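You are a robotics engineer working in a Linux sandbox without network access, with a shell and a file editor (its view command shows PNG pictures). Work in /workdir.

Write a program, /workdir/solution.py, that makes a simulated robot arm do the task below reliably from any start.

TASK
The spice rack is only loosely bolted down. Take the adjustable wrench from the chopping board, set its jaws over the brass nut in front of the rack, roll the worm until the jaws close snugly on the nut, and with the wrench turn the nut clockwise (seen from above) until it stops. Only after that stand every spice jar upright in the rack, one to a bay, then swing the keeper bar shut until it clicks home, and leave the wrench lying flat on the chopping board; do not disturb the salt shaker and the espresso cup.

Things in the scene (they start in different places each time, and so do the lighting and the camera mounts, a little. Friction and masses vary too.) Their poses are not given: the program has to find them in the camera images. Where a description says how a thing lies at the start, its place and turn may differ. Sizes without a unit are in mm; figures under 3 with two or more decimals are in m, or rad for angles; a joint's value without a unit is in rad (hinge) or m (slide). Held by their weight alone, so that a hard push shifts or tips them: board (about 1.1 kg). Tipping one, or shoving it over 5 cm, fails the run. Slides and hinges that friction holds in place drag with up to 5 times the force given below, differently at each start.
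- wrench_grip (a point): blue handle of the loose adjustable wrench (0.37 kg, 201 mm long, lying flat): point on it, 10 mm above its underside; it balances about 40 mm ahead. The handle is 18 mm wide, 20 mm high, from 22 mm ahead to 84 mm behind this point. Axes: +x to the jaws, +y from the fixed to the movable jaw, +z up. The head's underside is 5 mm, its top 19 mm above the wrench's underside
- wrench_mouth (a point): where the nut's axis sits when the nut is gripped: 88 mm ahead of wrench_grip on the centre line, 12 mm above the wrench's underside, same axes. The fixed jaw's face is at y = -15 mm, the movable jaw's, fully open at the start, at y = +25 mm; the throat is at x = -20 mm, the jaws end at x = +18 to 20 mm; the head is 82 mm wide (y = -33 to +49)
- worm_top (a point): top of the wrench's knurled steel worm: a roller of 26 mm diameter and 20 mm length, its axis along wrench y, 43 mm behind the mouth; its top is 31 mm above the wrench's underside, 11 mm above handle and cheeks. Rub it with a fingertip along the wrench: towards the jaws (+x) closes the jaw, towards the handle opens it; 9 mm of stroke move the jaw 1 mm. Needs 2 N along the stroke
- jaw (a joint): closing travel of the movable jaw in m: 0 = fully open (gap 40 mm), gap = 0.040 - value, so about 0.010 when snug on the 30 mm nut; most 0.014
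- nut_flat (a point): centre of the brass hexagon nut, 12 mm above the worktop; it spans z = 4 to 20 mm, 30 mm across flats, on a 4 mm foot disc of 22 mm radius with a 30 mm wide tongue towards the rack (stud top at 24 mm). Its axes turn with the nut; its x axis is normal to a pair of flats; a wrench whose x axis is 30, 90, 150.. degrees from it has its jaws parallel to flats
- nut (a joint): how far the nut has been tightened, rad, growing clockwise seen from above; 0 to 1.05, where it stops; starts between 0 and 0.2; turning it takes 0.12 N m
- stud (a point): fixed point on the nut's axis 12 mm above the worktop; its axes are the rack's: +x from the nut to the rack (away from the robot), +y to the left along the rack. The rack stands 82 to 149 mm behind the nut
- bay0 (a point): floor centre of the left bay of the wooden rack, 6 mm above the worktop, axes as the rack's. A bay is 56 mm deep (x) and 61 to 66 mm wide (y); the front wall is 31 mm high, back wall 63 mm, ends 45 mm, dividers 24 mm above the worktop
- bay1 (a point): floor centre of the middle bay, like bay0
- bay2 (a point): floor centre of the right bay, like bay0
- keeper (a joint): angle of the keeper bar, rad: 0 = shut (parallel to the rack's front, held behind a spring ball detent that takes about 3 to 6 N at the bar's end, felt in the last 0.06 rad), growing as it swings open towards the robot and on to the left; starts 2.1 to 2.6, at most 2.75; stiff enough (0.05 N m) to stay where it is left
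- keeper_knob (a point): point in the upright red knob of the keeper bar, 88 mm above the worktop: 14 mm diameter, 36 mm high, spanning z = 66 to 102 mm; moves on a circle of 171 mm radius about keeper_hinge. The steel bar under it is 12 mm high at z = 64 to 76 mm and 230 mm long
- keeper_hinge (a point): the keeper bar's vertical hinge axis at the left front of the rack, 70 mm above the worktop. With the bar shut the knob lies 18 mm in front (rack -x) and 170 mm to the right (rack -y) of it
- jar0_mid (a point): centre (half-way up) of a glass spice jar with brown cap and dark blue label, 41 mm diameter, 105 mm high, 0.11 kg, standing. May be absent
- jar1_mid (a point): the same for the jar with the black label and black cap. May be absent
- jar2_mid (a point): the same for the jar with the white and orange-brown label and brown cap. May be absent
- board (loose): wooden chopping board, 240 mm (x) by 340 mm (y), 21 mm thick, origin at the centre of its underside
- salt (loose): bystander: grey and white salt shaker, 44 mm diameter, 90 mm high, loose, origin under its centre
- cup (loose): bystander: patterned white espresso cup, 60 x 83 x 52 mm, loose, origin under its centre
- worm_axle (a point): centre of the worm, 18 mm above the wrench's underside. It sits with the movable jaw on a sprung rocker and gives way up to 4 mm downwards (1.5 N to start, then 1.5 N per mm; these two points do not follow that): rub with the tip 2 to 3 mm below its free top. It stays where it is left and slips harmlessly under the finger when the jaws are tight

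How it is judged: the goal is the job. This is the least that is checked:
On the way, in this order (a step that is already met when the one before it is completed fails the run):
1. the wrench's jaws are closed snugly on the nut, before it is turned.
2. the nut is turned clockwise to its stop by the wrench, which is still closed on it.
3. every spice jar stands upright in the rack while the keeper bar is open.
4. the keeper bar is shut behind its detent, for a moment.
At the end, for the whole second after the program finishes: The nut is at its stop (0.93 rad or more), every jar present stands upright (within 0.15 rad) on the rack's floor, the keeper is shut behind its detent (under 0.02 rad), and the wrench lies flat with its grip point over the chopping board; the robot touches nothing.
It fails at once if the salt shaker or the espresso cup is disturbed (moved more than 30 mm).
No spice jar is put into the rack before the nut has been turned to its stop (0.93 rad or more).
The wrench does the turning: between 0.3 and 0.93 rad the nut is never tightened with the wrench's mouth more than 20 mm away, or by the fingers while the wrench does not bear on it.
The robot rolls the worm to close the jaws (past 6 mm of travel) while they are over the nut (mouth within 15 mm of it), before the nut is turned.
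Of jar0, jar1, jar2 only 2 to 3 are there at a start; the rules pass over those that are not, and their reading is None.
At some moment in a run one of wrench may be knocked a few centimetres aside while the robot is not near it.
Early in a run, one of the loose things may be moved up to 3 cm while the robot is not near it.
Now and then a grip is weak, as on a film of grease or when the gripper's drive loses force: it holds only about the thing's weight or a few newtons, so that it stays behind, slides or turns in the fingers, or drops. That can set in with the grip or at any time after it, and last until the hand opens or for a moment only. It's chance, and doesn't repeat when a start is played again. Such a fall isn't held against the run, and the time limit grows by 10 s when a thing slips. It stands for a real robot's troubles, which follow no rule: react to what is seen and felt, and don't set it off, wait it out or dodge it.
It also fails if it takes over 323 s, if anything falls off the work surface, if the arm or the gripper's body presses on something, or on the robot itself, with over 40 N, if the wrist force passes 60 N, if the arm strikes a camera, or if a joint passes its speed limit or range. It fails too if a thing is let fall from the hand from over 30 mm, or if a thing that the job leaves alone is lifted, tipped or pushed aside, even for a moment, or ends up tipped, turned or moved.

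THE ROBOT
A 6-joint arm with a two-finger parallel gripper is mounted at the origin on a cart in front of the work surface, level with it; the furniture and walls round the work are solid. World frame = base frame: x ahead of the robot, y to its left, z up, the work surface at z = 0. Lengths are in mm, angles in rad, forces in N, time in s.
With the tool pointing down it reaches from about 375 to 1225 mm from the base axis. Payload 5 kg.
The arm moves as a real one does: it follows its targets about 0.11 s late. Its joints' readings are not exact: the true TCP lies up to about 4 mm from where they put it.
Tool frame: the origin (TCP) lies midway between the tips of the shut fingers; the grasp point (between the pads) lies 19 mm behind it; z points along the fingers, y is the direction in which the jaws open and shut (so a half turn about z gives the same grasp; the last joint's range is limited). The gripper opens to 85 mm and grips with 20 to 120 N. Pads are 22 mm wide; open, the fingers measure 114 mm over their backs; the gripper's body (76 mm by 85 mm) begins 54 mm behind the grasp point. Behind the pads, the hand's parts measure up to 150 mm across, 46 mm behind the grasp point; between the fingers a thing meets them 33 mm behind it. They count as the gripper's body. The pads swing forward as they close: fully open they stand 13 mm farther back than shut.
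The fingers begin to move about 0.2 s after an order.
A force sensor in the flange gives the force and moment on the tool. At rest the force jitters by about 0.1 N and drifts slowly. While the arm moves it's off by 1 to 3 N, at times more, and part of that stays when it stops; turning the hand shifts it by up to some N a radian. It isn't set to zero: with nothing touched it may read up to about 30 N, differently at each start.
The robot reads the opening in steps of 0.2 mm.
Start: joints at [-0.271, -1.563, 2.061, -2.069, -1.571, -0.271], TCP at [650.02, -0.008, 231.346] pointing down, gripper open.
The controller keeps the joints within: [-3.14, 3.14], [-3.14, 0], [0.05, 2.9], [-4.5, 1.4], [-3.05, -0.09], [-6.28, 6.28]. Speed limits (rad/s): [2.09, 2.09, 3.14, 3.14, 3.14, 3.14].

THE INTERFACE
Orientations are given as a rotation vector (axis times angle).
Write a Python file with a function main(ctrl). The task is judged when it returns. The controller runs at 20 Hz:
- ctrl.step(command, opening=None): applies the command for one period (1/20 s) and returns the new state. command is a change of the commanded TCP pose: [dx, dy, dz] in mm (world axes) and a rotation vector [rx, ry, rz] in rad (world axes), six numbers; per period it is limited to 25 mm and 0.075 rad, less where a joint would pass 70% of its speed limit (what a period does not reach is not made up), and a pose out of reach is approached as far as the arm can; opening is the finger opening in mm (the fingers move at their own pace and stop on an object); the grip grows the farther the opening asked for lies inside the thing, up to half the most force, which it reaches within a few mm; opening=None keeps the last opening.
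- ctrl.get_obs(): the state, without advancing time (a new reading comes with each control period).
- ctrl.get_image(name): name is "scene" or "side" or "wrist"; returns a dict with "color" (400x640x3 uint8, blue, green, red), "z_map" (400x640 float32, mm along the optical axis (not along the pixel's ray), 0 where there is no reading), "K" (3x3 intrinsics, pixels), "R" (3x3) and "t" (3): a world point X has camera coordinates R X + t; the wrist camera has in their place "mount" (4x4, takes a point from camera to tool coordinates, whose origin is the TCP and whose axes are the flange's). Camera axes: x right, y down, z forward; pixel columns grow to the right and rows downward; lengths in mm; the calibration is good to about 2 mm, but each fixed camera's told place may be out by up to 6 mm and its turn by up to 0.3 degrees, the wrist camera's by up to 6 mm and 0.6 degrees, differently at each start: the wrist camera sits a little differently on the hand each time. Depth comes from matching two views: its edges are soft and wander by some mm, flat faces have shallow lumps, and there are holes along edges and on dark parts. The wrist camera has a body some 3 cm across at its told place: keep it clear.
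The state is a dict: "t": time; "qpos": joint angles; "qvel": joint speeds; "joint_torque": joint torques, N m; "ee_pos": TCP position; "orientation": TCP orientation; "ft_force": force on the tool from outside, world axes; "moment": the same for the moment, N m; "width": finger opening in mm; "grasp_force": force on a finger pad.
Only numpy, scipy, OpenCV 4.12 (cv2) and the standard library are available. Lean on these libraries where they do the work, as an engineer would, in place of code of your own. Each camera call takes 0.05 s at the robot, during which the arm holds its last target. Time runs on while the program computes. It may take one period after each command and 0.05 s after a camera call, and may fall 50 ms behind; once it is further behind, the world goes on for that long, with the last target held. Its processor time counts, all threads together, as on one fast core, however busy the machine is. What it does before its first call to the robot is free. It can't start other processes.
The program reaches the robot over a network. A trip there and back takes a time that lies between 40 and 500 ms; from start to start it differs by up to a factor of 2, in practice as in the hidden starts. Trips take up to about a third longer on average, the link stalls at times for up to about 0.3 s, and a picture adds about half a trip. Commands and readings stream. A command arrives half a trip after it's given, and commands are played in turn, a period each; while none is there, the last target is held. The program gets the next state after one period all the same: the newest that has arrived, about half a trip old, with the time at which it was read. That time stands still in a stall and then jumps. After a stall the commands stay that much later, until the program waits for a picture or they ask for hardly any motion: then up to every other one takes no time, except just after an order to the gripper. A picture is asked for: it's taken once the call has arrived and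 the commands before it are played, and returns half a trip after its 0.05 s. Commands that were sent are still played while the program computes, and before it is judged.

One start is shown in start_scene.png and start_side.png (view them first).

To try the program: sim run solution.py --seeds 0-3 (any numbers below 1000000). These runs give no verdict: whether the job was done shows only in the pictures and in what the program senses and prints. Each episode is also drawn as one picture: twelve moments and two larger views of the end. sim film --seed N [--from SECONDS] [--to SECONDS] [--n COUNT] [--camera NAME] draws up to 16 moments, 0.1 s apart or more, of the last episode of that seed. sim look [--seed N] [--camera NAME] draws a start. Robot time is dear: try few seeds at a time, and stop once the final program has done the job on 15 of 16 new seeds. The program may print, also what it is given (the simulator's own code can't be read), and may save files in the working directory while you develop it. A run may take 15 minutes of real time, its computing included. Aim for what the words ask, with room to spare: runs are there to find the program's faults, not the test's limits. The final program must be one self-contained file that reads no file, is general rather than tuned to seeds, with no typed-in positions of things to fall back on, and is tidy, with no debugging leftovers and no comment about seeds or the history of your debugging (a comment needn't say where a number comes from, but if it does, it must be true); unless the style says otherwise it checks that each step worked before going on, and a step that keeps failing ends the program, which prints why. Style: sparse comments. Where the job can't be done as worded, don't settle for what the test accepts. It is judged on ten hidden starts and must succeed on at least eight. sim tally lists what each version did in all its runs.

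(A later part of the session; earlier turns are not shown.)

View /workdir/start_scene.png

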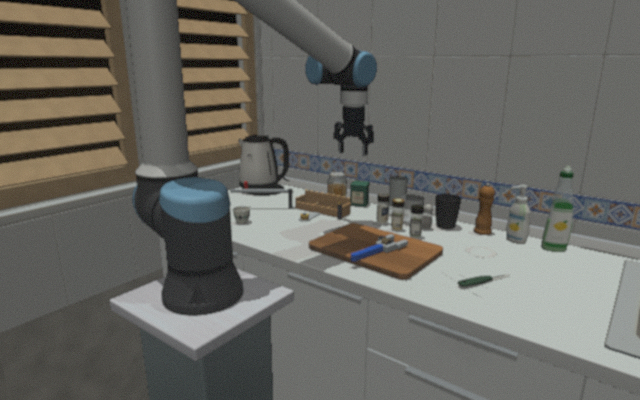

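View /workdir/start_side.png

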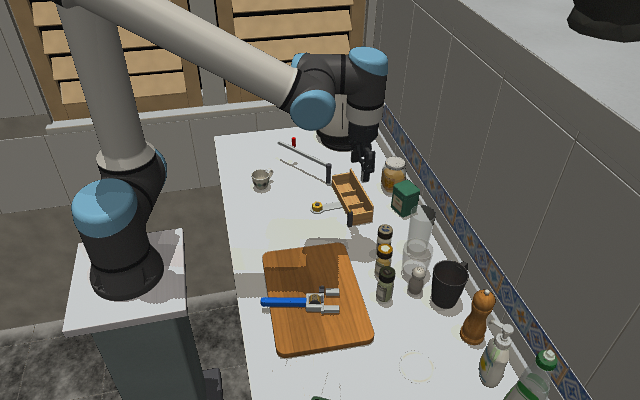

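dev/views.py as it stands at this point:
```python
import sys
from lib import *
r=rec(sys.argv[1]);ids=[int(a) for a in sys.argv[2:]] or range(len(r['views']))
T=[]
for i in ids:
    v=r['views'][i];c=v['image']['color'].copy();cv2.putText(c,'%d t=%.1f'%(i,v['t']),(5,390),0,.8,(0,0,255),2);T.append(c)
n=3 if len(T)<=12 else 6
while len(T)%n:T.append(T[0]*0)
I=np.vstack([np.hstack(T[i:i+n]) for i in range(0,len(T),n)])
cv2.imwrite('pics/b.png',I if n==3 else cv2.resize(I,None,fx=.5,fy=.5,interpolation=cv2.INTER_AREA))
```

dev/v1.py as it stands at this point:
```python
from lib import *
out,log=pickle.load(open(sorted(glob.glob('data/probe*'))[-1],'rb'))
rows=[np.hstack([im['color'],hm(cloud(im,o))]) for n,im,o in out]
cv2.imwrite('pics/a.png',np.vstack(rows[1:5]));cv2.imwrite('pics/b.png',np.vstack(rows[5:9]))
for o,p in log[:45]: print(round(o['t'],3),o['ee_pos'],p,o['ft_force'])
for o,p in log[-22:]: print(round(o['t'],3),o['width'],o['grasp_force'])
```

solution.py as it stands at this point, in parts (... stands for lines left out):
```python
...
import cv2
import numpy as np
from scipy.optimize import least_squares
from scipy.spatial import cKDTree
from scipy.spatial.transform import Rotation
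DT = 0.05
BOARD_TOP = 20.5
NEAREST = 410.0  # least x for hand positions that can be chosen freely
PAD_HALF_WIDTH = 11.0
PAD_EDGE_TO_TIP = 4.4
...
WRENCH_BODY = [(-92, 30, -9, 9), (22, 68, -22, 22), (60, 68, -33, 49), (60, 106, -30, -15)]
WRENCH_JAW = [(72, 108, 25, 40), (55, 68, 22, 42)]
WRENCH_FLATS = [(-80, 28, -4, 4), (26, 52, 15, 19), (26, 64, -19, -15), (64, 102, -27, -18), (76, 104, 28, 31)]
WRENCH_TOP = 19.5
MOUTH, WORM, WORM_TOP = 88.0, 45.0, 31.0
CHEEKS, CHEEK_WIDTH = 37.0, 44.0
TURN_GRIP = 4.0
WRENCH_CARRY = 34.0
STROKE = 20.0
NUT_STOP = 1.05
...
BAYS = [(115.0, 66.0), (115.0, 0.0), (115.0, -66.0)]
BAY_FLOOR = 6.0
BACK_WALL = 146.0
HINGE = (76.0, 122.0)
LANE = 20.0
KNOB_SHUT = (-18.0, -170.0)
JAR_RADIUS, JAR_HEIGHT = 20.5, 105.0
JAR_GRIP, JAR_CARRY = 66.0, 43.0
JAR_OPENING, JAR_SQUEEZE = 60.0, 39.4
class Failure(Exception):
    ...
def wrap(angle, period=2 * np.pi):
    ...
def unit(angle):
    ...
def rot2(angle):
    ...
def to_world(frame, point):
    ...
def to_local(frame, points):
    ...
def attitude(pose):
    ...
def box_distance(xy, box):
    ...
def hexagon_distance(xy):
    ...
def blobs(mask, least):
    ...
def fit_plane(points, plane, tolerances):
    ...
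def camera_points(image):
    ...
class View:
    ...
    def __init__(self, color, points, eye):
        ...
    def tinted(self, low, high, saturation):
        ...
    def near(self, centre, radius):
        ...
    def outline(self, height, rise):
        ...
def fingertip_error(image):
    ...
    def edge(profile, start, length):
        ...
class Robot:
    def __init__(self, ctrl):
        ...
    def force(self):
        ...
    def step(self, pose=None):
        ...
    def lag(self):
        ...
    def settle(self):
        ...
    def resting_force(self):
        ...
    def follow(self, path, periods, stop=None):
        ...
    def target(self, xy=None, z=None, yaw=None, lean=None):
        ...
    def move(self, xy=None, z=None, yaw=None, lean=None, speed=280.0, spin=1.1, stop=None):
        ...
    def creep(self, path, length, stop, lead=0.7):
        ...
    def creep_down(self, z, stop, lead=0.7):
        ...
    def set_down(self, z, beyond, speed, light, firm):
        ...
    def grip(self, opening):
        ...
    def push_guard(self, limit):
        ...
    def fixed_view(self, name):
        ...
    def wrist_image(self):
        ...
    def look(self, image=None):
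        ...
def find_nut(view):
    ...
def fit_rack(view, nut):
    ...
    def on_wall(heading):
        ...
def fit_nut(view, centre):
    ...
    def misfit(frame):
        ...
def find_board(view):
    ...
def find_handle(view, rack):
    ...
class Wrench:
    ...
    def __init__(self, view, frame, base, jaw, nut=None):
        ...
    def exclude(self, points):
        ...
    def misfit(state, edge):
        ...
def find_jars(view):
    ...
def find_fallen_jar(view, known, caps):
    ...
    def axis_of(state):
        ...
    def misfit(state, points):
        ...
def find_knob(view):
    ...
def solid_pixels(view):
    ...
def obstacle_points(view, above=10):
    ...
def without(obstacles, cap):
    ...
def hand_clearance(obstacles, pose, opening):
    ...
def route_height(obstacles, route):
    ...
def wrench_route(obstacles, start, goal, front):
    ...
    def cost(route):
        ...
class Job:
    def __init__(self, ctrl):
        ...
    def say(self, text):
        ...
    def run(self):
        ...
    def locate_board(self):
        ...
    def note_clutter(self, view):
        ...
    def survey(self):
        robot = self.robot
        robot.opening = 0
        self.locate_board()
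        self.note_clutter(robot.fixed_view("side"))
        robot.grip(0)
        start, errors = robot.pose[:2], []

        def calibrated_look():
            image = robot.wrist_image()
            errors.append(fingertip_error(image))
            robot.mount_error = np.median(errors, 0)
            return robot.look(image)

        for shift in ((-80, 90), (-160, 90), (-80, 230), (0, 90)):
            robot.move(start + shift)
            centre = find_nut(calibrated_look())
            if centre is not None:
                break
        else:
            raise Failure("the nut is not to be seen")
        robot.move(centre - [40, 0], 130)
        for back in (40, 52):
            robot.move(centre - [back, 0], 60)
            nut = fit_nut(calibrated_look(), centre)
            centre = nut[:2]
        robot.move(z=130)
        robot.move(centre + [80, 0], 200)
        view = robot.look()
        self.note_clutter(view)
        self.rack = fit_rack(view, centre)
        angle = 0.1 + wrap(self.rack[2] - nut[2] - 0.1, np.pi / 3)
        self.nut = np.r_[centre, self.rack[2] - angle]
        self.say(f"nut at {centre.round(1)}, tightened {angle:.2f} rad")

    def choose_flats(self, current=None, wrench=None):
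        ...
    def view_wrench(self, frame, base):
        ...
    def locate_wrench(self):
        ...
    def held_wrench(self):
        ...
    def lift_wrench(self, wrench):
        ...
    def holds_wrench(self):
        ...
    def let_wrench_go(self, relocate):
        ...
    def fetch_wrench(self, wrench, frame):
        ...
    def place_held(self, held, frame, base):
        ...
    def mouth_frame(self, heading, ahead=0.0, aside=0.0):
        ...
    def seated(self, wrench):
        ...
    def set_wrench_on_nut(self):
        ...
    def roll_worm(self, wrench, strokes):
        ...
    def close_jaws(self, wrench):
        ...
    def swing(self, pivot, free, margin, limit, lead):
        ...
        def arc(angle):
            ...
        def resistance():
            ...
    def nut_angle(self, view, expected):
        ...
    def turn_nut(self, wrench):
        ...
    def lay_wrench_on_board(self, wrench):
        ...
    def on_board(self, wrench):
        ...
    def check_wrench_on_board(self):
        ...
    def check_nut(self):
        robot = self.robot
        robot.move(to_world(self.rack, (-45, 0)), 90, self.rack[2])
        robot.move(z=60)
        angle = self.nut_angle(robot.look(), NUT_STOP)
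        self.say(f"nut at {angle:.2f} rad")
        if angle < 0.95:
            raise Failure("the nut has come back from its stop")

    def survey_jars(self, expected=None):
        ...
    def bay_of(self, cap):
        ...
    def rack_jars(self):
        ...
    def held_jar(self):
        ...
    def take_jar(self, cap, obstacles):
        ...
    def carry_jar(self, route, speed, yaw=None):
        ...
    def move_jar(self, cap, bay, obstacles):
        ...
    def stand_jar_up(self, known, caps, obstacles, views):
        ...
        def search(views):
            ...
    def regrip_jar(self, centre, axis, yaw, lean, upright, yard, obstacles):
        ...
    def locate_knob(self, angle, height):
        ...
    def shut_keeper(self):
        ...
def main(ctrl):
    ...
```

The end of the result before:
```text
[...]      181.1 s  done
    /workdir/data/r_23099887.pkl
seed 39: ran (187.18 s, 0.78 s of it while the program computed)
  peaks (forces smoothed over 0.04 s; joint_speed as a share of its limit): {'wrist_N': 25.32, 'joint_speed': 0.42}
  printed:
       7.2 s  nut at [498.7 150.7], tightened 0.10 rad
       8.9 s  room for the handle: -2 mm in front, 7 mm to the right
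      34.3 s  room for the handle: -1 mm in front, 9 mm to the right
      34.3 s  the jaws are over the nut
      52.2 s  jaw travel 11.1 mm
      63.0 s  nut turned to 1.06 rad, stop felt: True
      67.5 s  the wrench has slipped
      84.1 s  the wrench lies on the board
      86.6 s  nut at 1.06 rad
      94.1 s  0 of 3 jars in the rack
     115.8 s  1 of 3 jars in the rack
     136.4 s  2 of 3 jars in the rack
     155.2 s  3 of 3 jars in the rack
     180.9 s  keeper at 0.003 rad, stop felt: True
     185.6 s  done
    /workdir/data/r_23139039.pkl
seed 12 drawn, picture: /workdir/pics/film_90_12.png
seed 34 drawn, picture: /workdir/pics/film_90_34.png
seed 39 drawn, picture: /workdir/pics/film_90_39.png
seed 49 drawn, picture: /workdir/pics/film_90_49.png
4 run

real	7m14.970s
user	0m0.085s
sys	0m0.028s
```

```bash
cd /workdir; cat > dev/ends.py <<'E'
import sys,cv2,glob,numpy as np,subprocess,os
T=[]
for s in sys.argv[1:]:
    f=max(glob.glob(f'pics/film_*_{s}.png'),key=os.path.getmtime);e=cv2.imread(f)[675:,600:]
    if not os.path.exists(f'data/look_{s}.png'):
        p=subprocess.check_output(['sim','look','--seed',s,'--camera','side']).decode().split()[-1];os.rename(p,f'data/look_{s}.png')
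    a=cv2.imread(f'data/look_{s}.png')[:,320-267:320+267];a=cv2.resize(a,(600,450))
    c=np.hstack([a[90:,130:],e[90:,130:]]);cv2.putText(c,s,(5,350),0,.9,(0,0,255),2);T.append(c)
while len(T)%2:T.append(T[0]*0)
cv2.imwrite('pics/a.png',np.vstack([np.hstack(T[i:i+2]) for i in range(0,len(T),2)]))
E
python3 dev/ends.py 34 49 12 39; python3 dev/views.py data/r_23139039.pkl 4 9 10 11 12 13 14 15 16 17 18 19
```

View /workdir/pics/a.png

View /workdir/pics/b.png

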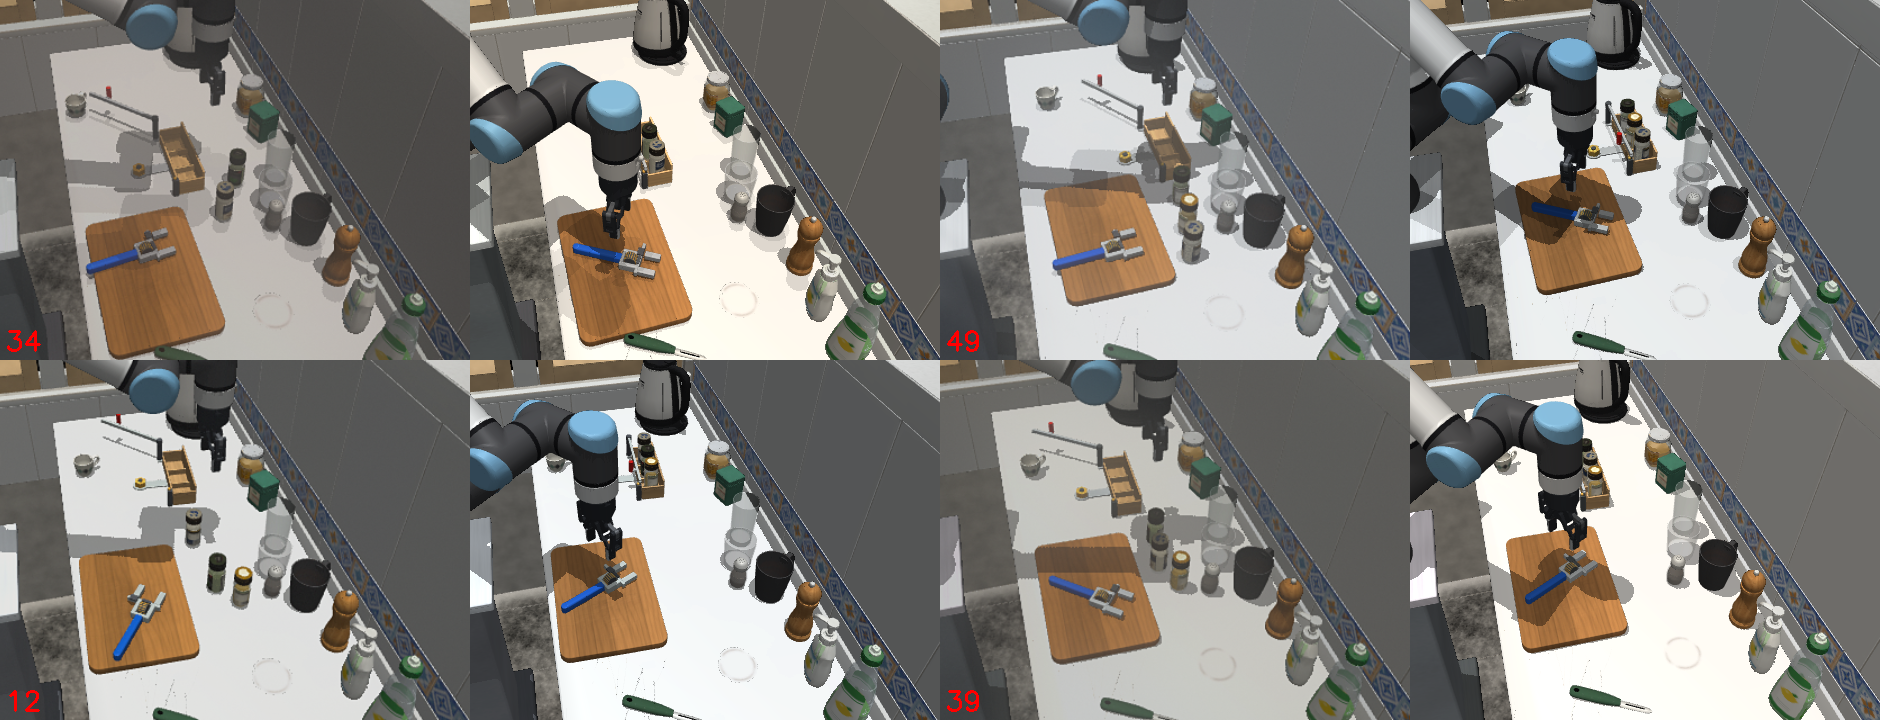

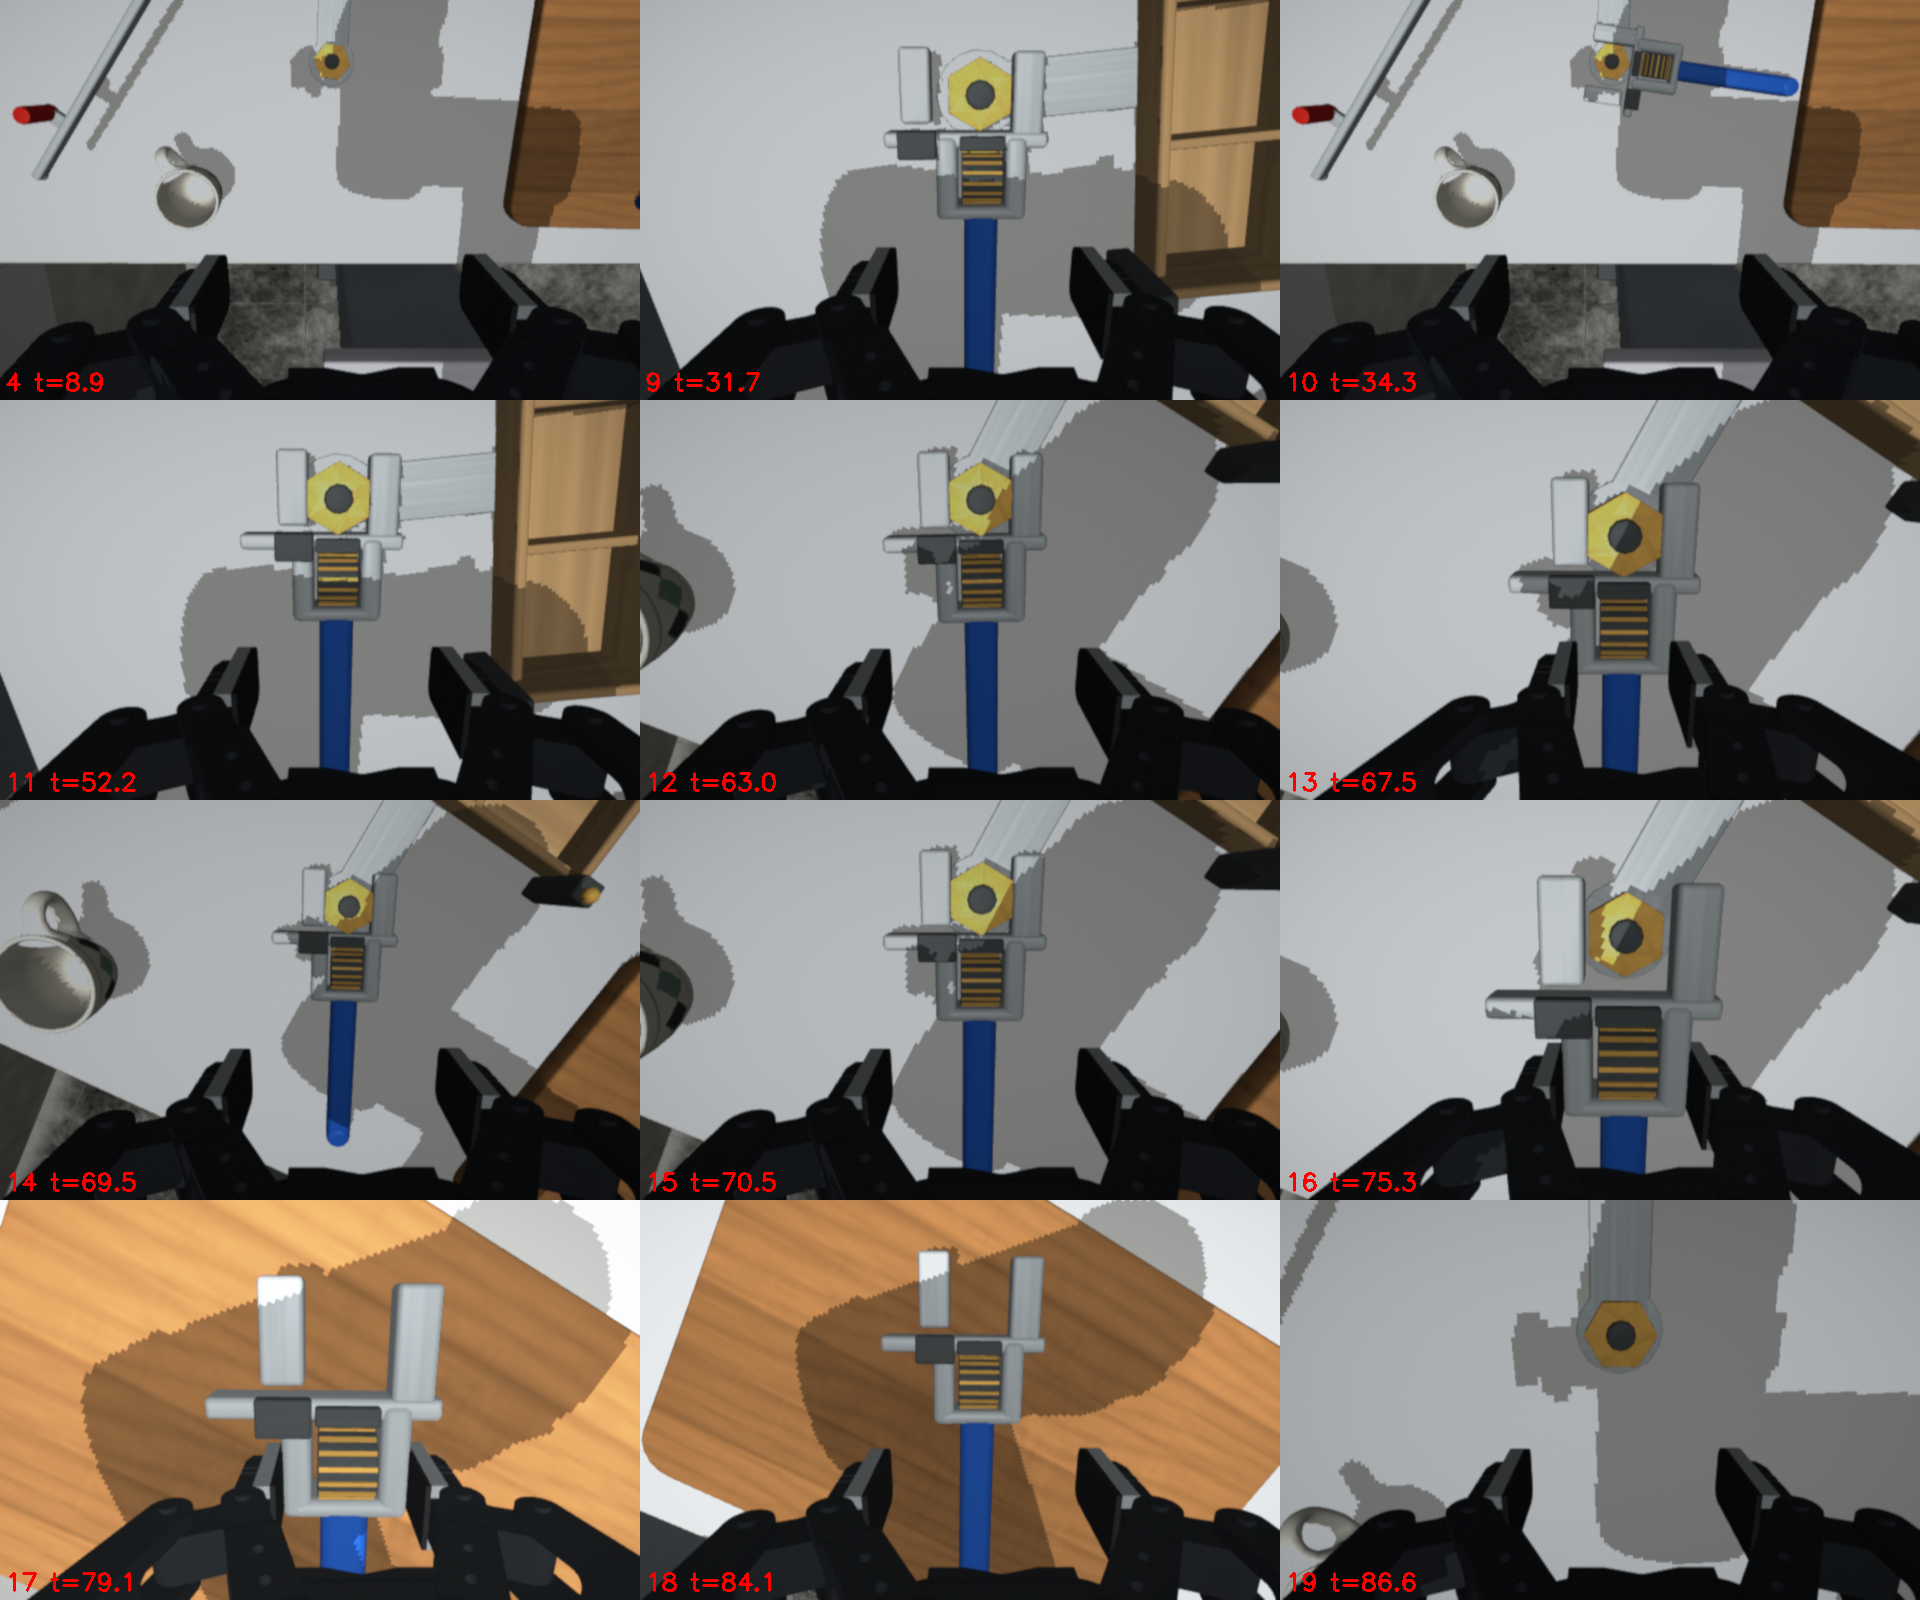

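```bash
cd /workdir; python3 - <<'E'
s=open('solution.py').read()
def rep(a,b):
    global s
    assert s.count(a)==1,(s.count(a),a);s=s.replace(a,b)
rep('''        robot.move(to_world(self.rack, (-45, 0)), 90, self.rack[2])
''','''        robot.move(z=130)
        robot.move(to_world(self.rack, (-45, 0)), yaw=self.rack[2])
''')
open('solution.py','w').write(s)
E
sed -n '1,/^class Job/p' solution.py | head -330; awk 'length>120' solution.py
```

```bash
cd /workdir; sed -n '331,640p' solution.py
```

```text
"""Tighten the rack's nut with the wrench, rack the spice jars and shut the keeper.

Lengths are in mm, heights are above the worktop. A hand pose is (x, y, z, yaw, lean);
a frame is (x, y, heading).
"""
import cv2
import numpy as np
from scipy.optimize import least_squares
from scipy.spatial import cKDTree
from scipy.spatial.transform import Rotation

DT = 0.05
BOARD_TOP = 20.5
NEAREST = 410.0  # least x for hand positions that can be chosen freely

PAD_HALF_WIDTH = 11.0
PAD_EDGE_TO_TIP = 4.4

# Wrench outline as (x0, x1, y0, y1) about its grip point.
WRENCH_BODY = [(-92, 30, -9, 9), (22, 68, -22, 22), (60, 68, -33, 49), (60, 106, -30, -15)]
WRENCH_JAW = [(72, 108, 25, 40), (55, 68, 22, 42)]
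WRENCH_FLATS = [(-80, 28, -4, 4), (26, 52, 15, 19), (26, 64, -19, -15), (64, 102, -27, -18), (76, 104, 28, 31)]
WRENCH_TOP = 19.5
MOUTH, WORM, WORM_TOP = 88.0, 45.0, 31.0
CHEEKS, CHEEK_WIDTH = 37.0, 44.0
TURN_GRIP = 4.0
WRENCH_CARRY = 34.0
STROKE = 20.0

NUT_STOP = 1.05

# Rack layout about the nut.
BAYS = [(115.0, 66.0), (115.0, 0.0), (115.0, -66.0)]
BAY_FLOOR = 6.0
BACK_WALL = 146.0
HINGE = (76.0, 122.0)
LANE = 20.0
KNOB_SHUT = (-18.0, -170.0)

JAR_RADIUS, JAR_HEIGHT = 20.5, 105.0
JAR_GRIP, JAR_CARRY = 66.0, 43.0
JAR_OPENING, JAR_SQUEEZE = 60.0, 39.4


class Failure(Exception):
    pass


def wrap(angle, period=2 * np.pi):
    return (angle + period / 2) % period - period / 2


def unit(angle):
    return np.array([np.cos(angle), np.sin(angle)])


def rot2(angle):
    c, s = unit(angle)
    return np.array([[c, -s], [s, c]])


def to_world(frame, point):
    return np.asarray(frame[:2]) + np.asarray(point, float) @ rot2(frame[2]).T


def to_local(frame, points):
    return (np.asarray(points)[..., :2] - frame[:2]) @ rot2(frame[2])


def attitude(pose):
    return Rotation.from_euler("xyz", [np.pi, pose[4], pose[3]])


def box_distance(xy, box):
    x0, x1, y0, y1 = box
    a = np.abs(xy[..., 0] - (x0 + x1) / 2) - (x1 - x0) / 2
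    b = np.abs(xy[..., 1] - (y0 + y1) / 2) - (y1 - y0) / 2
    return np.hypot(np.maximum(a, 0), np.maximum(b, 0)) + np.minimum(np.maximum(a, b), 0)


def hexagon_distance(xy):
    return np.abs(xy @ unit(np.arange(3) * np.pi / 3)).max(-1) - 15


def blobs(mask, least):
    """Connected parts of a mask, largest first."""
    closed = cv2.morphologyEx(mask.astype(np.uint8), cv2.MORPH_CLOSE, np.ones((3, 3), np.uint8))
    count, labels, stats, _ = cv2.connectedComponentsWithStats(closed)
    order = 1 + np.argsort(-stats[1:, cv2.CC_STAT_AREA])
    return [(labels == i) & mask for i in order if stats[i, cv2.CC_STAT_AREA] >= least]


def fit_plane(points, plane, tolerances):
    """Refine z = plane . (x, y, 1) on the points that lie near it."""
    rows = np.c_[points[:, :2], np.ones(len(points))]
    for tolerance in tolerances:
        near = np.abs(points[:, 2] - rows @ plane) < tolerance
        if near.sum() < 50:
            break
        plane = np.linalg.lstsq(rows[near], points[near, 2], rcond=None)[0]
    return plane


def camera_points(image):
    k, depth = image["K"], np.where(image["z_map"] > 0, image["z_map"], np.nan)
    v, u = np.indices(depth.shape, dtype=np.float32)
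    return np.dstack([(u - k[0, 2]) / k[0, 0] * depth, (v - k[1, 2]) / k[1, 1] * depth, depth])


class View:
    """A picture with a world point for each pixel (NaN where there is none)."""

    def __init__(self, color, points, eye):
        self.color, self.points, self.eye = color, points, eye
        self.z = points[..., 2]
        self.hue, self.saturation, self.value = cv2.split(cv2.cvtColor(color, cv2.COLOR_BGR2HSV))

    def tinted(self, low, high, saturation):
        return (self.hue >= low) & (self.hue <= high) & (self.saturation > saturation) & (self.value > 20)

    def near(self, centre, radius):
        return np.hypot(self.points[..., 0] - centre[0], self.points[..., 1] - centre[1]) < radius

    def outline(self, height, rise):
        """Points where `height` crosses zero, and the same sight lines `rise` mm higher."""
        found = []
        for a, b in ((np.s_[1:], np.s_[:-1]), (np.s_[:, 1:], np.s_[:, :-1])):
            edge = height[a] * height[b] < 0
            share = (height[a][edge] / (height[a][edge] - height[b][edge]))[:, None]
            found.append(self.points[a][edge] * (1 - share) + self.points[b][edge] * share)
        low = np.vstack(found)
        return np.stack([low, low + (self.eye - low) * (rise / (self.eye[2] - low[:, 2:]))])


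def fingertip_error(image):
    """Error of the told camera place, from where it puts the tips of the shut fingers."""
    mount = image["mount"]
    points = camera_points(image) @ mount[:3, :3].T + mount[:3, 3]
    pads = np.all(np.abs(points - [PAD_HALF_WIDTH, 0, -5]) < [12, 20, 22], axis=2).astype(np.uint8)
    pads = cv2.morphologyEx(pads, cv2.MORPH_CLOSE, np.ones((3, 3), np.uint8))
    pads = cv2.morphologyEx(pads, cv2.MORPH_OPEN, np.ones((5, 5), np.uint8))
    rows = np.flatnonzero(pads.sum(1) > 20)
    if not len(rows):
        raise Failure("the wrist camera does not see the fingertips")
    row = rows[0]
    column = int(round(np.nonzero(pads[row + 2:row + 8])[1].mean()))
    grey = image["color"].mean(2)

    def edge(profile, start, length):
        slope = np.abs(np.diff(profile[start:start + length]))
        weight = slope * (np.abs(np.arange(len(slope)) - slope.argmax()) <= 2)
        return start + 0.5 + np.average(np.arange(len(slope)), weights=weight + 1e-9)

    v = edge(grey[:, column - 12:column + 13].mean(1), row - 6, 12)
    row = int(round(v))
    across = grey[row + 3:row + 9].mean(0)
    u = (edge(across, column - 24, 14) + edge(across, column + 11, 14)) / 2
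    face = np.nanmedian(points[row + 5:row + 30, column - 12:column + 13, 0])
    ray = mount[:3, :3] @ np.linalg.solve(image["K"], [u, v, 1])
    seen = mount[:3, 3] + ray * (face - mount[0, 3]) / ray[0]
    return seen - [PAD_HALF_WIDTH, 0, -PAD_EDGE_TO_TIP]


class Robot:
    def __init__(self, ctrl):
        self.ctrl = ctrl
        self.state = ctrl.get_obs()
        self.turn = Rotation.from_rotvec(self.state["orientation"])
        x_axis = self.turn.apply([1, 0, 0])
        self.pose = np.r_[self.state["ee_pos"], np.arctan2(x_axis[1], x_axis[0]), 0]
        self.worktop = 0.0
        self.mount_error = np.zeros(3)
        self.opening = None

    @property
    def force(self):
        return np.asarray(self.state["ft_force"])

    def step(self, pose=None):
        pose = self.pose if pose is None else np.array(pose, float)
        turn = attitude(pose)
        command = np.r_[pose[:3] - self.pose[:3], (turn * self.turn.inv()).as_rotvec()]
        self.state = self.ctrl.step(command, self.opening)
        self.pose, self.turn = pose, turn

    def lag(self):
        return self.pose[:3] + [0, 0, self.worktop] - self.state["ee_pos"]

    def settle(self):
        for count in range(40):
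            self.step()
            twist = (self.turn * Rotation.from_rotvec(self.state["orientation"]).inv()).magnitude()
            slack = 1 if count < 14 else 8  # a load keeps the arm slightly off its target
            if count >= 2 and np.linalg.norm(self.lag()) < 0.1 * slack and twist < 0.002 * slack:
                return
        raise Failure("the arm does not reach its target")

    def resting_force(self):
        self.settle()
        readings = []
        for _ in range(4):
            self.step()
            readings.append(self.force)
        return np.mean(readings, 0)

    def follow(self, path, periods, stop=None):
        """Run smoothly along path(0..1); False if stop() ended it early."""
        ramp = min(6, max(1, int(periods)))
        speeds = np.convolve(np.ones(int(np.ceil(max(periods, ramp)))), np.ones(ramp))
        for share in np.cumsum(speeds) / speeds.sum():
            self.step(path(share))
            if stop and stop():
                return False
        return True

    def target(self, xy=None, z=None, yaw=None, lean=None):
        pose = self.pose.copy()
        for index, value in ((slice(0, 2), xy), (2, z), (3, yaw), (4, lean)):
            if value is not None:
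                pose[index] = value
        return pose

    def move(self, xy=None, z=None, yaw=None, lean=None, speed=280.0, spin=1.1, stop=None):
        start = self.pose
        change = self.target(xy, z, yaw, lean) - start
        seconds = max(np.linalg.norm(change[:3]) / speed, np.linalg.norm(change[3:]) / spin)
        return self.follow(lambda share: start + change * share, seconds / DT, stop)

    def creep(self, path, length, stop, lead=0.7):
        """Feel along path(0..1), never over `lead` mm ahead of the last reading; True once stop()."""
        steps = int(np.ceil(length / (lead / 4)))
        for count in range(1, steps + 1):
            for _ in range(30):
                if stop():
                    return True
                if np.linalg.norm(self.lag()) < lead:
                    break
                self.step()
            self.step(path(count / steps))
        self.settle()
        return stop()

    def creep_down(self, z, stop, lead=0.7):
        start = self.pose
        change = self.target(z=z) - start
        return self.creep(lambda share: start + change * share, abs(change[2]), stop, lead)

    def set_down(self, z, beyond, speed, light, firm):
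        """Lower a held thing to z and up to `beyond` farther, by feel once it bears `light` N."""
        rest = self.resting_force()
        self.move(z=min(z + 1.5, self.pose[2]), speed=speed, stop=lambda: self.force[2] - rest[2] > light)
        return self.creep_down(z - beyond, lambda: self.force[2] - rest[2] > firm)

    def grip(self, opening):
        """Order an opening and wait until the fingers stand."""
        self.opening = opening
        history = []
        for count in range(60):
            self.step()
            now, width = self.state["t"], self.state["width"]
            history.append((now, width))
            steady = all(abs(w - width) < 0.3 for t, w in history if t > now - 0.2)
            answered = abs(width - opening) < 0.5 or abs(width - history[0][1]) > 3 or now > history[0][0] + 1.2
            if steady and answered and count > 4:
                break
        return width

    def push_guard(self, limit):
        rest = self.resting_force()
        return lambda: np.linalg.norm(self.force - rest) > limit

    def fixed_view(self, name):
        image = self.ctrl.get_image(name)
        return View(image["color"], (camera_points(image) - image["t"]) @ image["R"], -image["t"] @ image["R"])

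    def wrist_image(self):
        self.settle()
        return self.ctrl.get_image("wrist")

    def look(self, image=None):
        """Wrist view with the hand cut out, levelled on the worktop and the board."""
        image = image or self.wrist_image()
        mount, tcp = image["mount"], self.pose[:3]
        eye = mount[:3, 3] - self.mount_error
        tool = camera_points(image) @ mount[:3, :3].T + eye
        x, y, z = np.abs(tool[..., 0]), np.abs(tool[..., 1]), tool[..., 2]
        hand = (z < -50) | ((z < 0) & (x < 14) & (y > self.state["width"] / 2 - 1))
        tool[cv2.dilate(hand.astype(np.uint8), np.ones((13, 13), np.uint8)) > 0] = np.nan

        turn = self.turn.as_matrix()
        sample = tool[::4, ::4].reshape(-1, 3) @ turn.T + [0, 0, tcp[2]]
        sample = sample[np.abs(sample[:, 2] - BOARD_TOP / 2) < BOARD_TOP]
        sample[sample[:, 2] > BOARD_TOP / 2, 2] -= BOARD_TOP
        if len(sample) > 1500:
            a, b, height = fit_plane(sample, np.array([0, 0, np.median(sample[:, 2])]), (3, 2, 1.5, 1.2))
            turn = Rotation.from_rotvec([-b, a, 0]).as_matrix() @ turn
            self.worktop += height
            self.pose = self.pose - [0, 0, height, 0, 0]
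        return View(image["color"], tool @ turn.T + self.pose[:3], turn @ eye + self.pose[:3])


def find_nut(view):
    """Rough centre of the nut, or None."""
    for blob in blobs((view.z > 14) & (view.z < 28), 150):
        centre, radius = cv2.minEnclosingCircle(view.points[blob][:, :2].astype(np.float32))
        free_standing = (view.near(centre, 35) & (view.z > 33)).sum() < 20
        if 13 < radius < 26 and free_standing and view.tinted(10, 35, 50)[blob].mean() > 0.45:
            return np.array(centre)
    return None


def fit_rack(view, nut):
    """The rack's frame at the nut, from the top of its back wall."""
    wall = view.points[np.abs(view.z - 62.5) < 3]

    def on_wall(heading):
        return box_distance(to_local([*nut, heading], wall), (BACK_WALL - 6, BACK_WALL + 6, -95, 95)) < 0

    heading = max(np.arange(-1, 1, 0.02), key=lambda h: on_wall(h).sum())
    for _ in range(3):
        top = to_local([*nut, heading], wall[on_wall(heading)])
        if len(top) < 200 or np.ptp(top[:, 1]) < 150:
            raise Failure("the rack is not to be seen behind the nut")
        heading -= np.arctan(np.polyfit(top[:, 1], top[:, 0], 1)[0])
    return np.r_[nut, heading]


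def fit_nut(view, centre):
    """The nut's frame, from its brass outline; the heading is only known up to a sixth of a turn."""
    blue, _, red = cv2.split(view.color.astype(np.float32))
```

```text
    warmth = (red - blue) / (red + blue + 1)
    around = view.near(centre, 27)
    steel, brass = np.percentile(warmth[around], [20, 85]) if around.sum() > 500 else (0, 0)
    if brass - steel < 0.1:
        raise Failure("the nut is not where it was seen")
    seen = view.outline(np.where(around & ~view.near(centre, 11), warmth - (steel + brass) / 2, np.nan), 0)[0]
    edge = np.stack([seen + (view.eye - seen) * (z - seen[:, 2:]) / (view.eye[2] - seen[:, 2:]) for z in (4, 12, 20)])

    def misfit(frame):
        return hexagon_distance(to_local(frame, edge)).min(0) - frame[3]

    fits = [least_squares(misfit, [*centre, heading, 0], loss="cauchy", f_scale=0.5, x_scale=[1, 1, 0.05, 1])
            for heading in (0, np.pi / 6)]
    return min(fits, key=lambda fit: fit.cost).x[:3]


def find_board(view):
    """Centre of the chopping board in a fixed camera's view, or None."""
    for blob in blobs(view.tinted(5, 28, 60) & (view.z > 8) & (view.z < 34), 1500):
        centre, size, _ = cv2.minAreaRect(view.points[blob][:, :2].astype(np.float32))
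        if 190 < min(size) < 300 and 280 < max(size) < 400:
            return np.array(centre)
    return None


def find_handle(view, rack):
    """Rough frame and underside height of the wrench, from its blue handle, or None."""
    blue = view.tinted(100, 125, 85) & (view.z > -5) & (view.z < 75) & (view.points[..., 0] < rack[0] + BACK_WALL)
    for blob in blobs(blue, 50):
        points = view.points[blob]
        centre = points[:, :2].mean(0)
        axis = np.linalg.eigh(np.cov(points[:, :2].T))[1][:, 1]
        frame = np.r_[centre, np.arctan2(axis[1], axis[0])]
        (back, right), (front, left) = np.percentile(to_local(frame, points), [1, 99], axis=0)
        if not 45 < front - back < 140 or left - right > 35:
            continue
        top = np.percentile(points[:, 2], 75)
        raised = to_local(frame, view.points[(np.abs(view.z - top - 2) < 12) & ~blue])
        ahead = (box_distance(raised, (front, front + 45, -22, 22)) < 0).sum()
        behind = (box_distance(raised, (back - 45, back, -22, 22)) < 0).sum()
        if ahead >= behind:
            return np.r_[to_world(frame, (front - 22, 0)), frame[2]], top - WRENCH_TOP
        return np.r_[to_world(frame, (back + 22, 0)), wrap(frame[2] + np.pi)], top - WRENCH_TOP
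    return None


class Wrench:
    """The wrench fitted to a wrist view: frame, jaw travel, height of its underside and tilt."""

    def __init__(self, view, frame, base, jaw, nut=None):
        state = np.r_[frame, jaw]
        plane = np.array([0, 0, base + WRENCH_TOP])
        region = box_distance(to_local(frame, view.points), (-100, 118, -42, 58)) < 0
        points = view.points[region]
        self.view, self.found = view, False
        for scale in (3.0, 0.6):
            local = to_local(state, points)
            flats = np.min([box_distance(local, box) for box in WRENCH_FLATS], 0) < 0
            plane = fit_plane(points[flats], plane, (9, 4, 2))
            height = view.z - view.points[..., :2] @ plane[:2] - plane[2]
            edge = view.outline(np.where(region, height + 9, np.nan), 9)
            if nut is not None:
                edge = edge[:, hexagon_distance(to_local(nut, edge)).min(0) > 3]
            if edge.shape[1] < 250:
                return
            edge = edge[:, ::2]
            fit = least_squares(self.misfit, state, args=(edge,), loss="cauchy", f_scale=scale,
                                x_scale=[1, 1, 0.015, 1], max_nfev=20)
            state = fit.x
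        self.frame, self.jaw = state[:3], state[3]
        self.base = plane @ [*to_world(state, (CHEEKS, 0)), 1] - WRENCH_TOP
        self.tilt = np.hypot(*plane[:2])
        self.pitch = -np.arctan(plane[:2] @ unit(state[2]))
        self.match = np.mean(np.abs(fit.fun) < 2)
        self.found = self.match > 0.55 and np.mean(np.abs(height[region][flats]) < 3) > 0.7

    def exclude(self, points):
        return points[self.misfit(np.r_[self.frame, self.jaw], points[None]) > 10]

    @staticmethod
    def misfit(state, edge):
        local = to_local(state, edge)
        parts = [box_distance(local, box) for box in WRENCH_BODY]
        parts += [box_distance(local + [0, state[3]], box) for box in WRENCH_JAW]
        return np.min(parts, axis=(0, 1))


def find_jars(view):
    """Centres (x, y, z) of the caps of upright jars."""
    caps = []
    for floor in (0, BAY_FLOOR, BOARD_TOP):
        for blob in blobs(np.abs(view.z - floor - JAR_HEIGHT) < 3.5, 400):
            points = view.points[blob]
            cap = points.mean(0)
            narrow, wide = np.sqrt(np.linalg.eigvalsh(np.cov(points[:, :2].T)))
            reach = np.linalg.norm(points - cap, axis=1)
            disc = 8.3 < narrow and wide < 12 and np.mean(reach < 10) > 0.1 and np.mean(reach > 25) < 0.02
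            whole = blob[2:-2, 2:-2].sum() == len(points)
            if disc and whole and points[:, 2].std() < 1.5:
                caps.append(cap)
    return caps


def find_fallen_jar(view, known, caps):
    """Centre and bottom-to-cap axis of a jar among the points that are neither `known` nor under `caps`."""
    fresh = view.z > 10
    for cap in caps:
        fresh &= ~view.near(cap, JAR_RADIUS + 6)
    fresh[fresh] = known.query(view.points[fresh], distance_upper_bound=7)[0] > 7
    fresh &= solid_pixels(view)

    def axis_of(state):
        return np.r_[np.sin(state[3]) * unit(state[4]), np.cos(state[3])]

    def misfit(state, points):
        along = (points - state[:3]) @ axis_of(state)
        out = np.linalg.norm(points - state[:3] - along[:, None] * axis_of(state), axis=1)
        return box_distance(np.c_[along, out], (-JAR_HEIGHT / 2, JAR_HEIGHT / 2, -JAR_RADIUS, JAR_RADIUS))

    for blob in blobs(fresh, 900)[:3]:
        points, brightness = view.points[blob], view.value[blob]
        sample = points[::len(points) // 400]
        long = np.linalg.eigh(np.cov(sample[:, :2].T))[1][:, 1]
        fits = [least_squares(misfit, [*(sample.mean(0) - [0, 0, 15]), tilt, np.arctan2(long[1], long[0])],
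                              args=(sample,), loss="soft_l1", x_scale=[1, 1, 1, 0.03, 0.03], max_nfev=25)
                for tilt in (np.pi / 2, 0.9, -0.9, 0.4, -0.4)]
        state = min(fits, key=lambda fit: fit.cost).x
        centre, axis = state[:3], axis_of(state) * np.sign(np.cos(state[3]))
        on_jar = np.abs(misfit(state, points)) < 3
        if on_jar.mean() < 0.7 or centre[2] < JAR_RADIUS - 4:
            continue
        along = (points[on_jar] - centre) @ axis
        if axis[2] < 0.5:
            if np.ptp(along) < 60:
                continue
            # The cap is the darker end.
            low, high = np.percentile(along, [1, 99])
            ends = [np.percentile(brightness[on_jar][end], 65) for end in (along < low + 17, along > high - 17)]
            axis = axis if ends[1] < ends[0] else -axis
        return centre, axis
    return None


def find_knob(view):
    red = (view.tinted(0, 6, 100) | view.tinted(172, 179, 100)) & (view.z > 75) & (view.z < 110)
    for blob in blobs(red, 40):
        points = view.points[blob]
        return points[points[:, 2] > np.percentile(points[:, 2], 90) - 2, :2].mean(0)
    return None


def solid_pixels(view):
    """Pixels that are not stray ones trailing from an edge."""
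    z = np.nan_to_num(view.z, nan=-100).astype(np.float32)
    return cv2.dilate(z, np.ones((3, 3), np.uint8)) - z < 12


def obstacle_points(view, above=10):
    points = view.points[::2, ::2][(solid_pixels(view) & (view.z > above))[::2, ::2]]
    if len(points) < 6:
        return points[:0]
    return points[cKDTree(points).query(points, [6], distance_upper_bound=6)[0][:, 0] < 6]


def without(obstacles, cap):
    return obstacles[np.linalg.norm(obstacles[:, :2] - cap[:2], axis=1) > JAR_RADIUS + 7]


def hand_clearance(obstacles, pose, opening):
    """Least gap between the obstacles and the hand as it comes in along its fingers."""
    tool = attitude(pose).inv().apply(obstacles - pose[:3])
    backs = opening / 2 + 15
    parts = [(0, (-13, 13, -backs, backs)), (28, (-20, 20, -backs - 18, backs + 18)),
             (60, (-40, 40, -72, 72)), (120, (-50, 92, -50, 50))]
    return min(np.hypot(np.maximum(box_distance(tool, box), 0), np.maximum(tool[:, 2] + start, 0)).min(initial=99)
               for start, box in parts)


def route_height(obstacles, route):
    """Lowest height of a carried jar's bottom that clears the obstacles along a route."""
    gap = np.full(len(obstacles), np.inf)
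    for a, b in zip(route, route[1:]):
        share = np.clip((obstacles[:, :2] - a) @ (b - a) / max((b - a) @ (b - a), 1e-6), 0, 1)
        gap = np.minimum(gap, np.linalg.norm(obstacles[:, :2] - a - share[:, None] * (b - a), axis=1))
    under_jar = obstacles[gap < JAR_RADIUS + 6, 2].max(initial=0)
    under_hand = obstacles[gap < 65, 2].max(initial=0) - JAR_GRIP
    return max(under_jar + 12, under_hand + 12, JAR_CARRY)


def wrench_route(obstacles, start, goal, front):
    """Hand frames that take the held wrench to a goal well clear of the obstacles, no nearer than x = front."""
    def cost(route):
        total = 0
        for a, b in zip(route, route[1:]):
            length = np.linalg.norm((b - a) * [1, 1, 100])
            for frame in np.linspace(a, b, int(length / 20) + 2):
                gap = box_distance(to_local(frame, obstacles), (-130, 72, -35, 50)).min(initial=99)
                total += max(50 - gap, 0) ** 2 / 10
            total += 30 + length
        return total

    routes = []
    for lane in {start[0], goal[0], *np.arange(front, min(start[0], goal[0]), 30)}:
        first, middle, last = ((lane, y) for y in np.linspace(start[1], goal[1], 3))
        for corners in ([first, last], [first, middle], [middle, last], [middle]):
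            for turning in range(len(corners)):
                via = [np.r_[xy, start[2] if i < turning else goal[2]] for i, xy in enumerate(corners)]
                routes.append([start, *via, goal])
    return min(routes, key=cost)[1:]


class Job:
    def __init__(self, ctrl):
        self.robot = Robot(ctrl)
        self.rack = self.nut = self.board = None
        self.clutter = np.empty((0, 2))
        self.jaw = self.grip_depth = 0.0

    def say(self, text):
        print(f"{self.robot.state['t']:6.1f} s  {text}")

    def run(self):
        self.survey()
        wrench = self.close_jaws(self.set_wrench_on_nut())
        self.lay_wrench_on_board(self.turn_nut(wrench))
        self.check_nut()
        self.rack_jars()
        self.shut_keeper()
        self.check_wrench_on_board()

    def locate_board(self):
        for name in ("side", "scene"):
            centre = find_board(self.robot.fixed_view(name))
            if centre is not None:
                self.board = centre
                return
        if self.board is None:
            raise Failure("the chopping board is not to be seen")

    def note_clutter(self, view):
        """Remember, on a 10 mm grid, what stands high enough to be in the carried wrench's way."""
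        lowest = np.where(view.near(self.board, 230), 65, 35)  # the wrench itself lies on the board
        points = view.points[solid_pixels(view) & (view.z > lowest) & (view.z < 130) & view.near(self.board, 650)]
        cells, counts = np.unique(np.round(points[:, :2] / 10), axis=0, return_counts=True)
        self.clutter = np.vstack([self.clutter, 10 * cells[counts > 2]])

    def survey(self):
        robot = self.robot
        robot.opening = 0
        self.locate_board()
        self.note_clutter(robot.fixed_view("side"))
        robot.grip(0)
        start, errors = robot.pose[:2], []

        def calibrated_look():
            image = robot.wrist_image()
            errors.append(fingertip_error(image))
            robot.mount_error = np.median(errors, 0)
            return robot.look(image)

        for shift in ((-80, 90), (-160, 90), (-80, 230), (0, 90)):
            robot.move(start + shift)
            centre = find_nut(calibrated_look())
            if centre is not None:
                break
        else:
            raise Failure("the nut is not to be seen")
        robot.move(centre - [40, 0], 130)
        for back in (40, 52):
            robot.move(centre - [back, 0], 60)
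            nut = fit_nut(calibrated_look(), centre)
            centre = nut[:2]
        robot.move(z=130)
        robot.move(centre + [80, 0], 200)
        view = robot.look()
        self.note_clutter(view)
        self.rack = fit_rack(view, centre)
        angle = 0.1 + wrap(self.rack[2] - nut[2] - 0.1, np.pi / 3)
        self.nut = np.r_[centre, self.rack[2] - angle]
        self.say(f"nut at {centre.round(1)}, tightened {angle:.2f} rad")

    def choose_flats(self, current=None, wrench=None):
        """The wrench's angle to the nut that leaves its handle room for the whole turn."""
        robot = self.robot
        robot.opening = 85
        robot.move(z=max(robot.pose[2], 130))
        robot.move((max(self.nut[0] - 100, NEAREST), self.nut[1]), 260, 0)
        points = obstacle_points(robot.look())
        points = points[np.abs(np.linalg.norm(points[:, :2] - self.nut[:2], axis=1) - 145) < 110][::2]
        if wrench:
            points = wrench.exclude(points)
        room = {}
        for flats in (np.pi / 6, np.pi / 2):
            gaps = [40]
            for heading in flats + np.linspace(self.nut[2], self.rack[2] - NUT_STOP - 0.08, 20):
                frame = self.mouth_frame(heading, -1)
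                gaps.append(box_distance(to_local(frame, points), WRENCH_BODY[0]).min(initial=40))
                gaps.append(hand_clearance(points, np.r_[to_world(frame, (TURN_GRIP, 0)), 4, heading, 0], 30) + 5)
            room[flats] = min(gaps)
        self.say("room for the handle: %.0f mm in front, %.0f mm to the right" % tuple(room.values()))
        flats = current if current and room[current] > 2 else max(room, key=room.get)
        if room[flats] < 0:
            raise Failure("there is no room to swing the wrench")
        return flats

    def view_wrench(self, frame, base):
        self.robot.move(to_world(frame, (24, 0)), base + 70, wrap(frame[2]))
        return Wrench(self.robot.look(), frame, base, self.jaw, self.nut)

    def locate_wrench(self):
```

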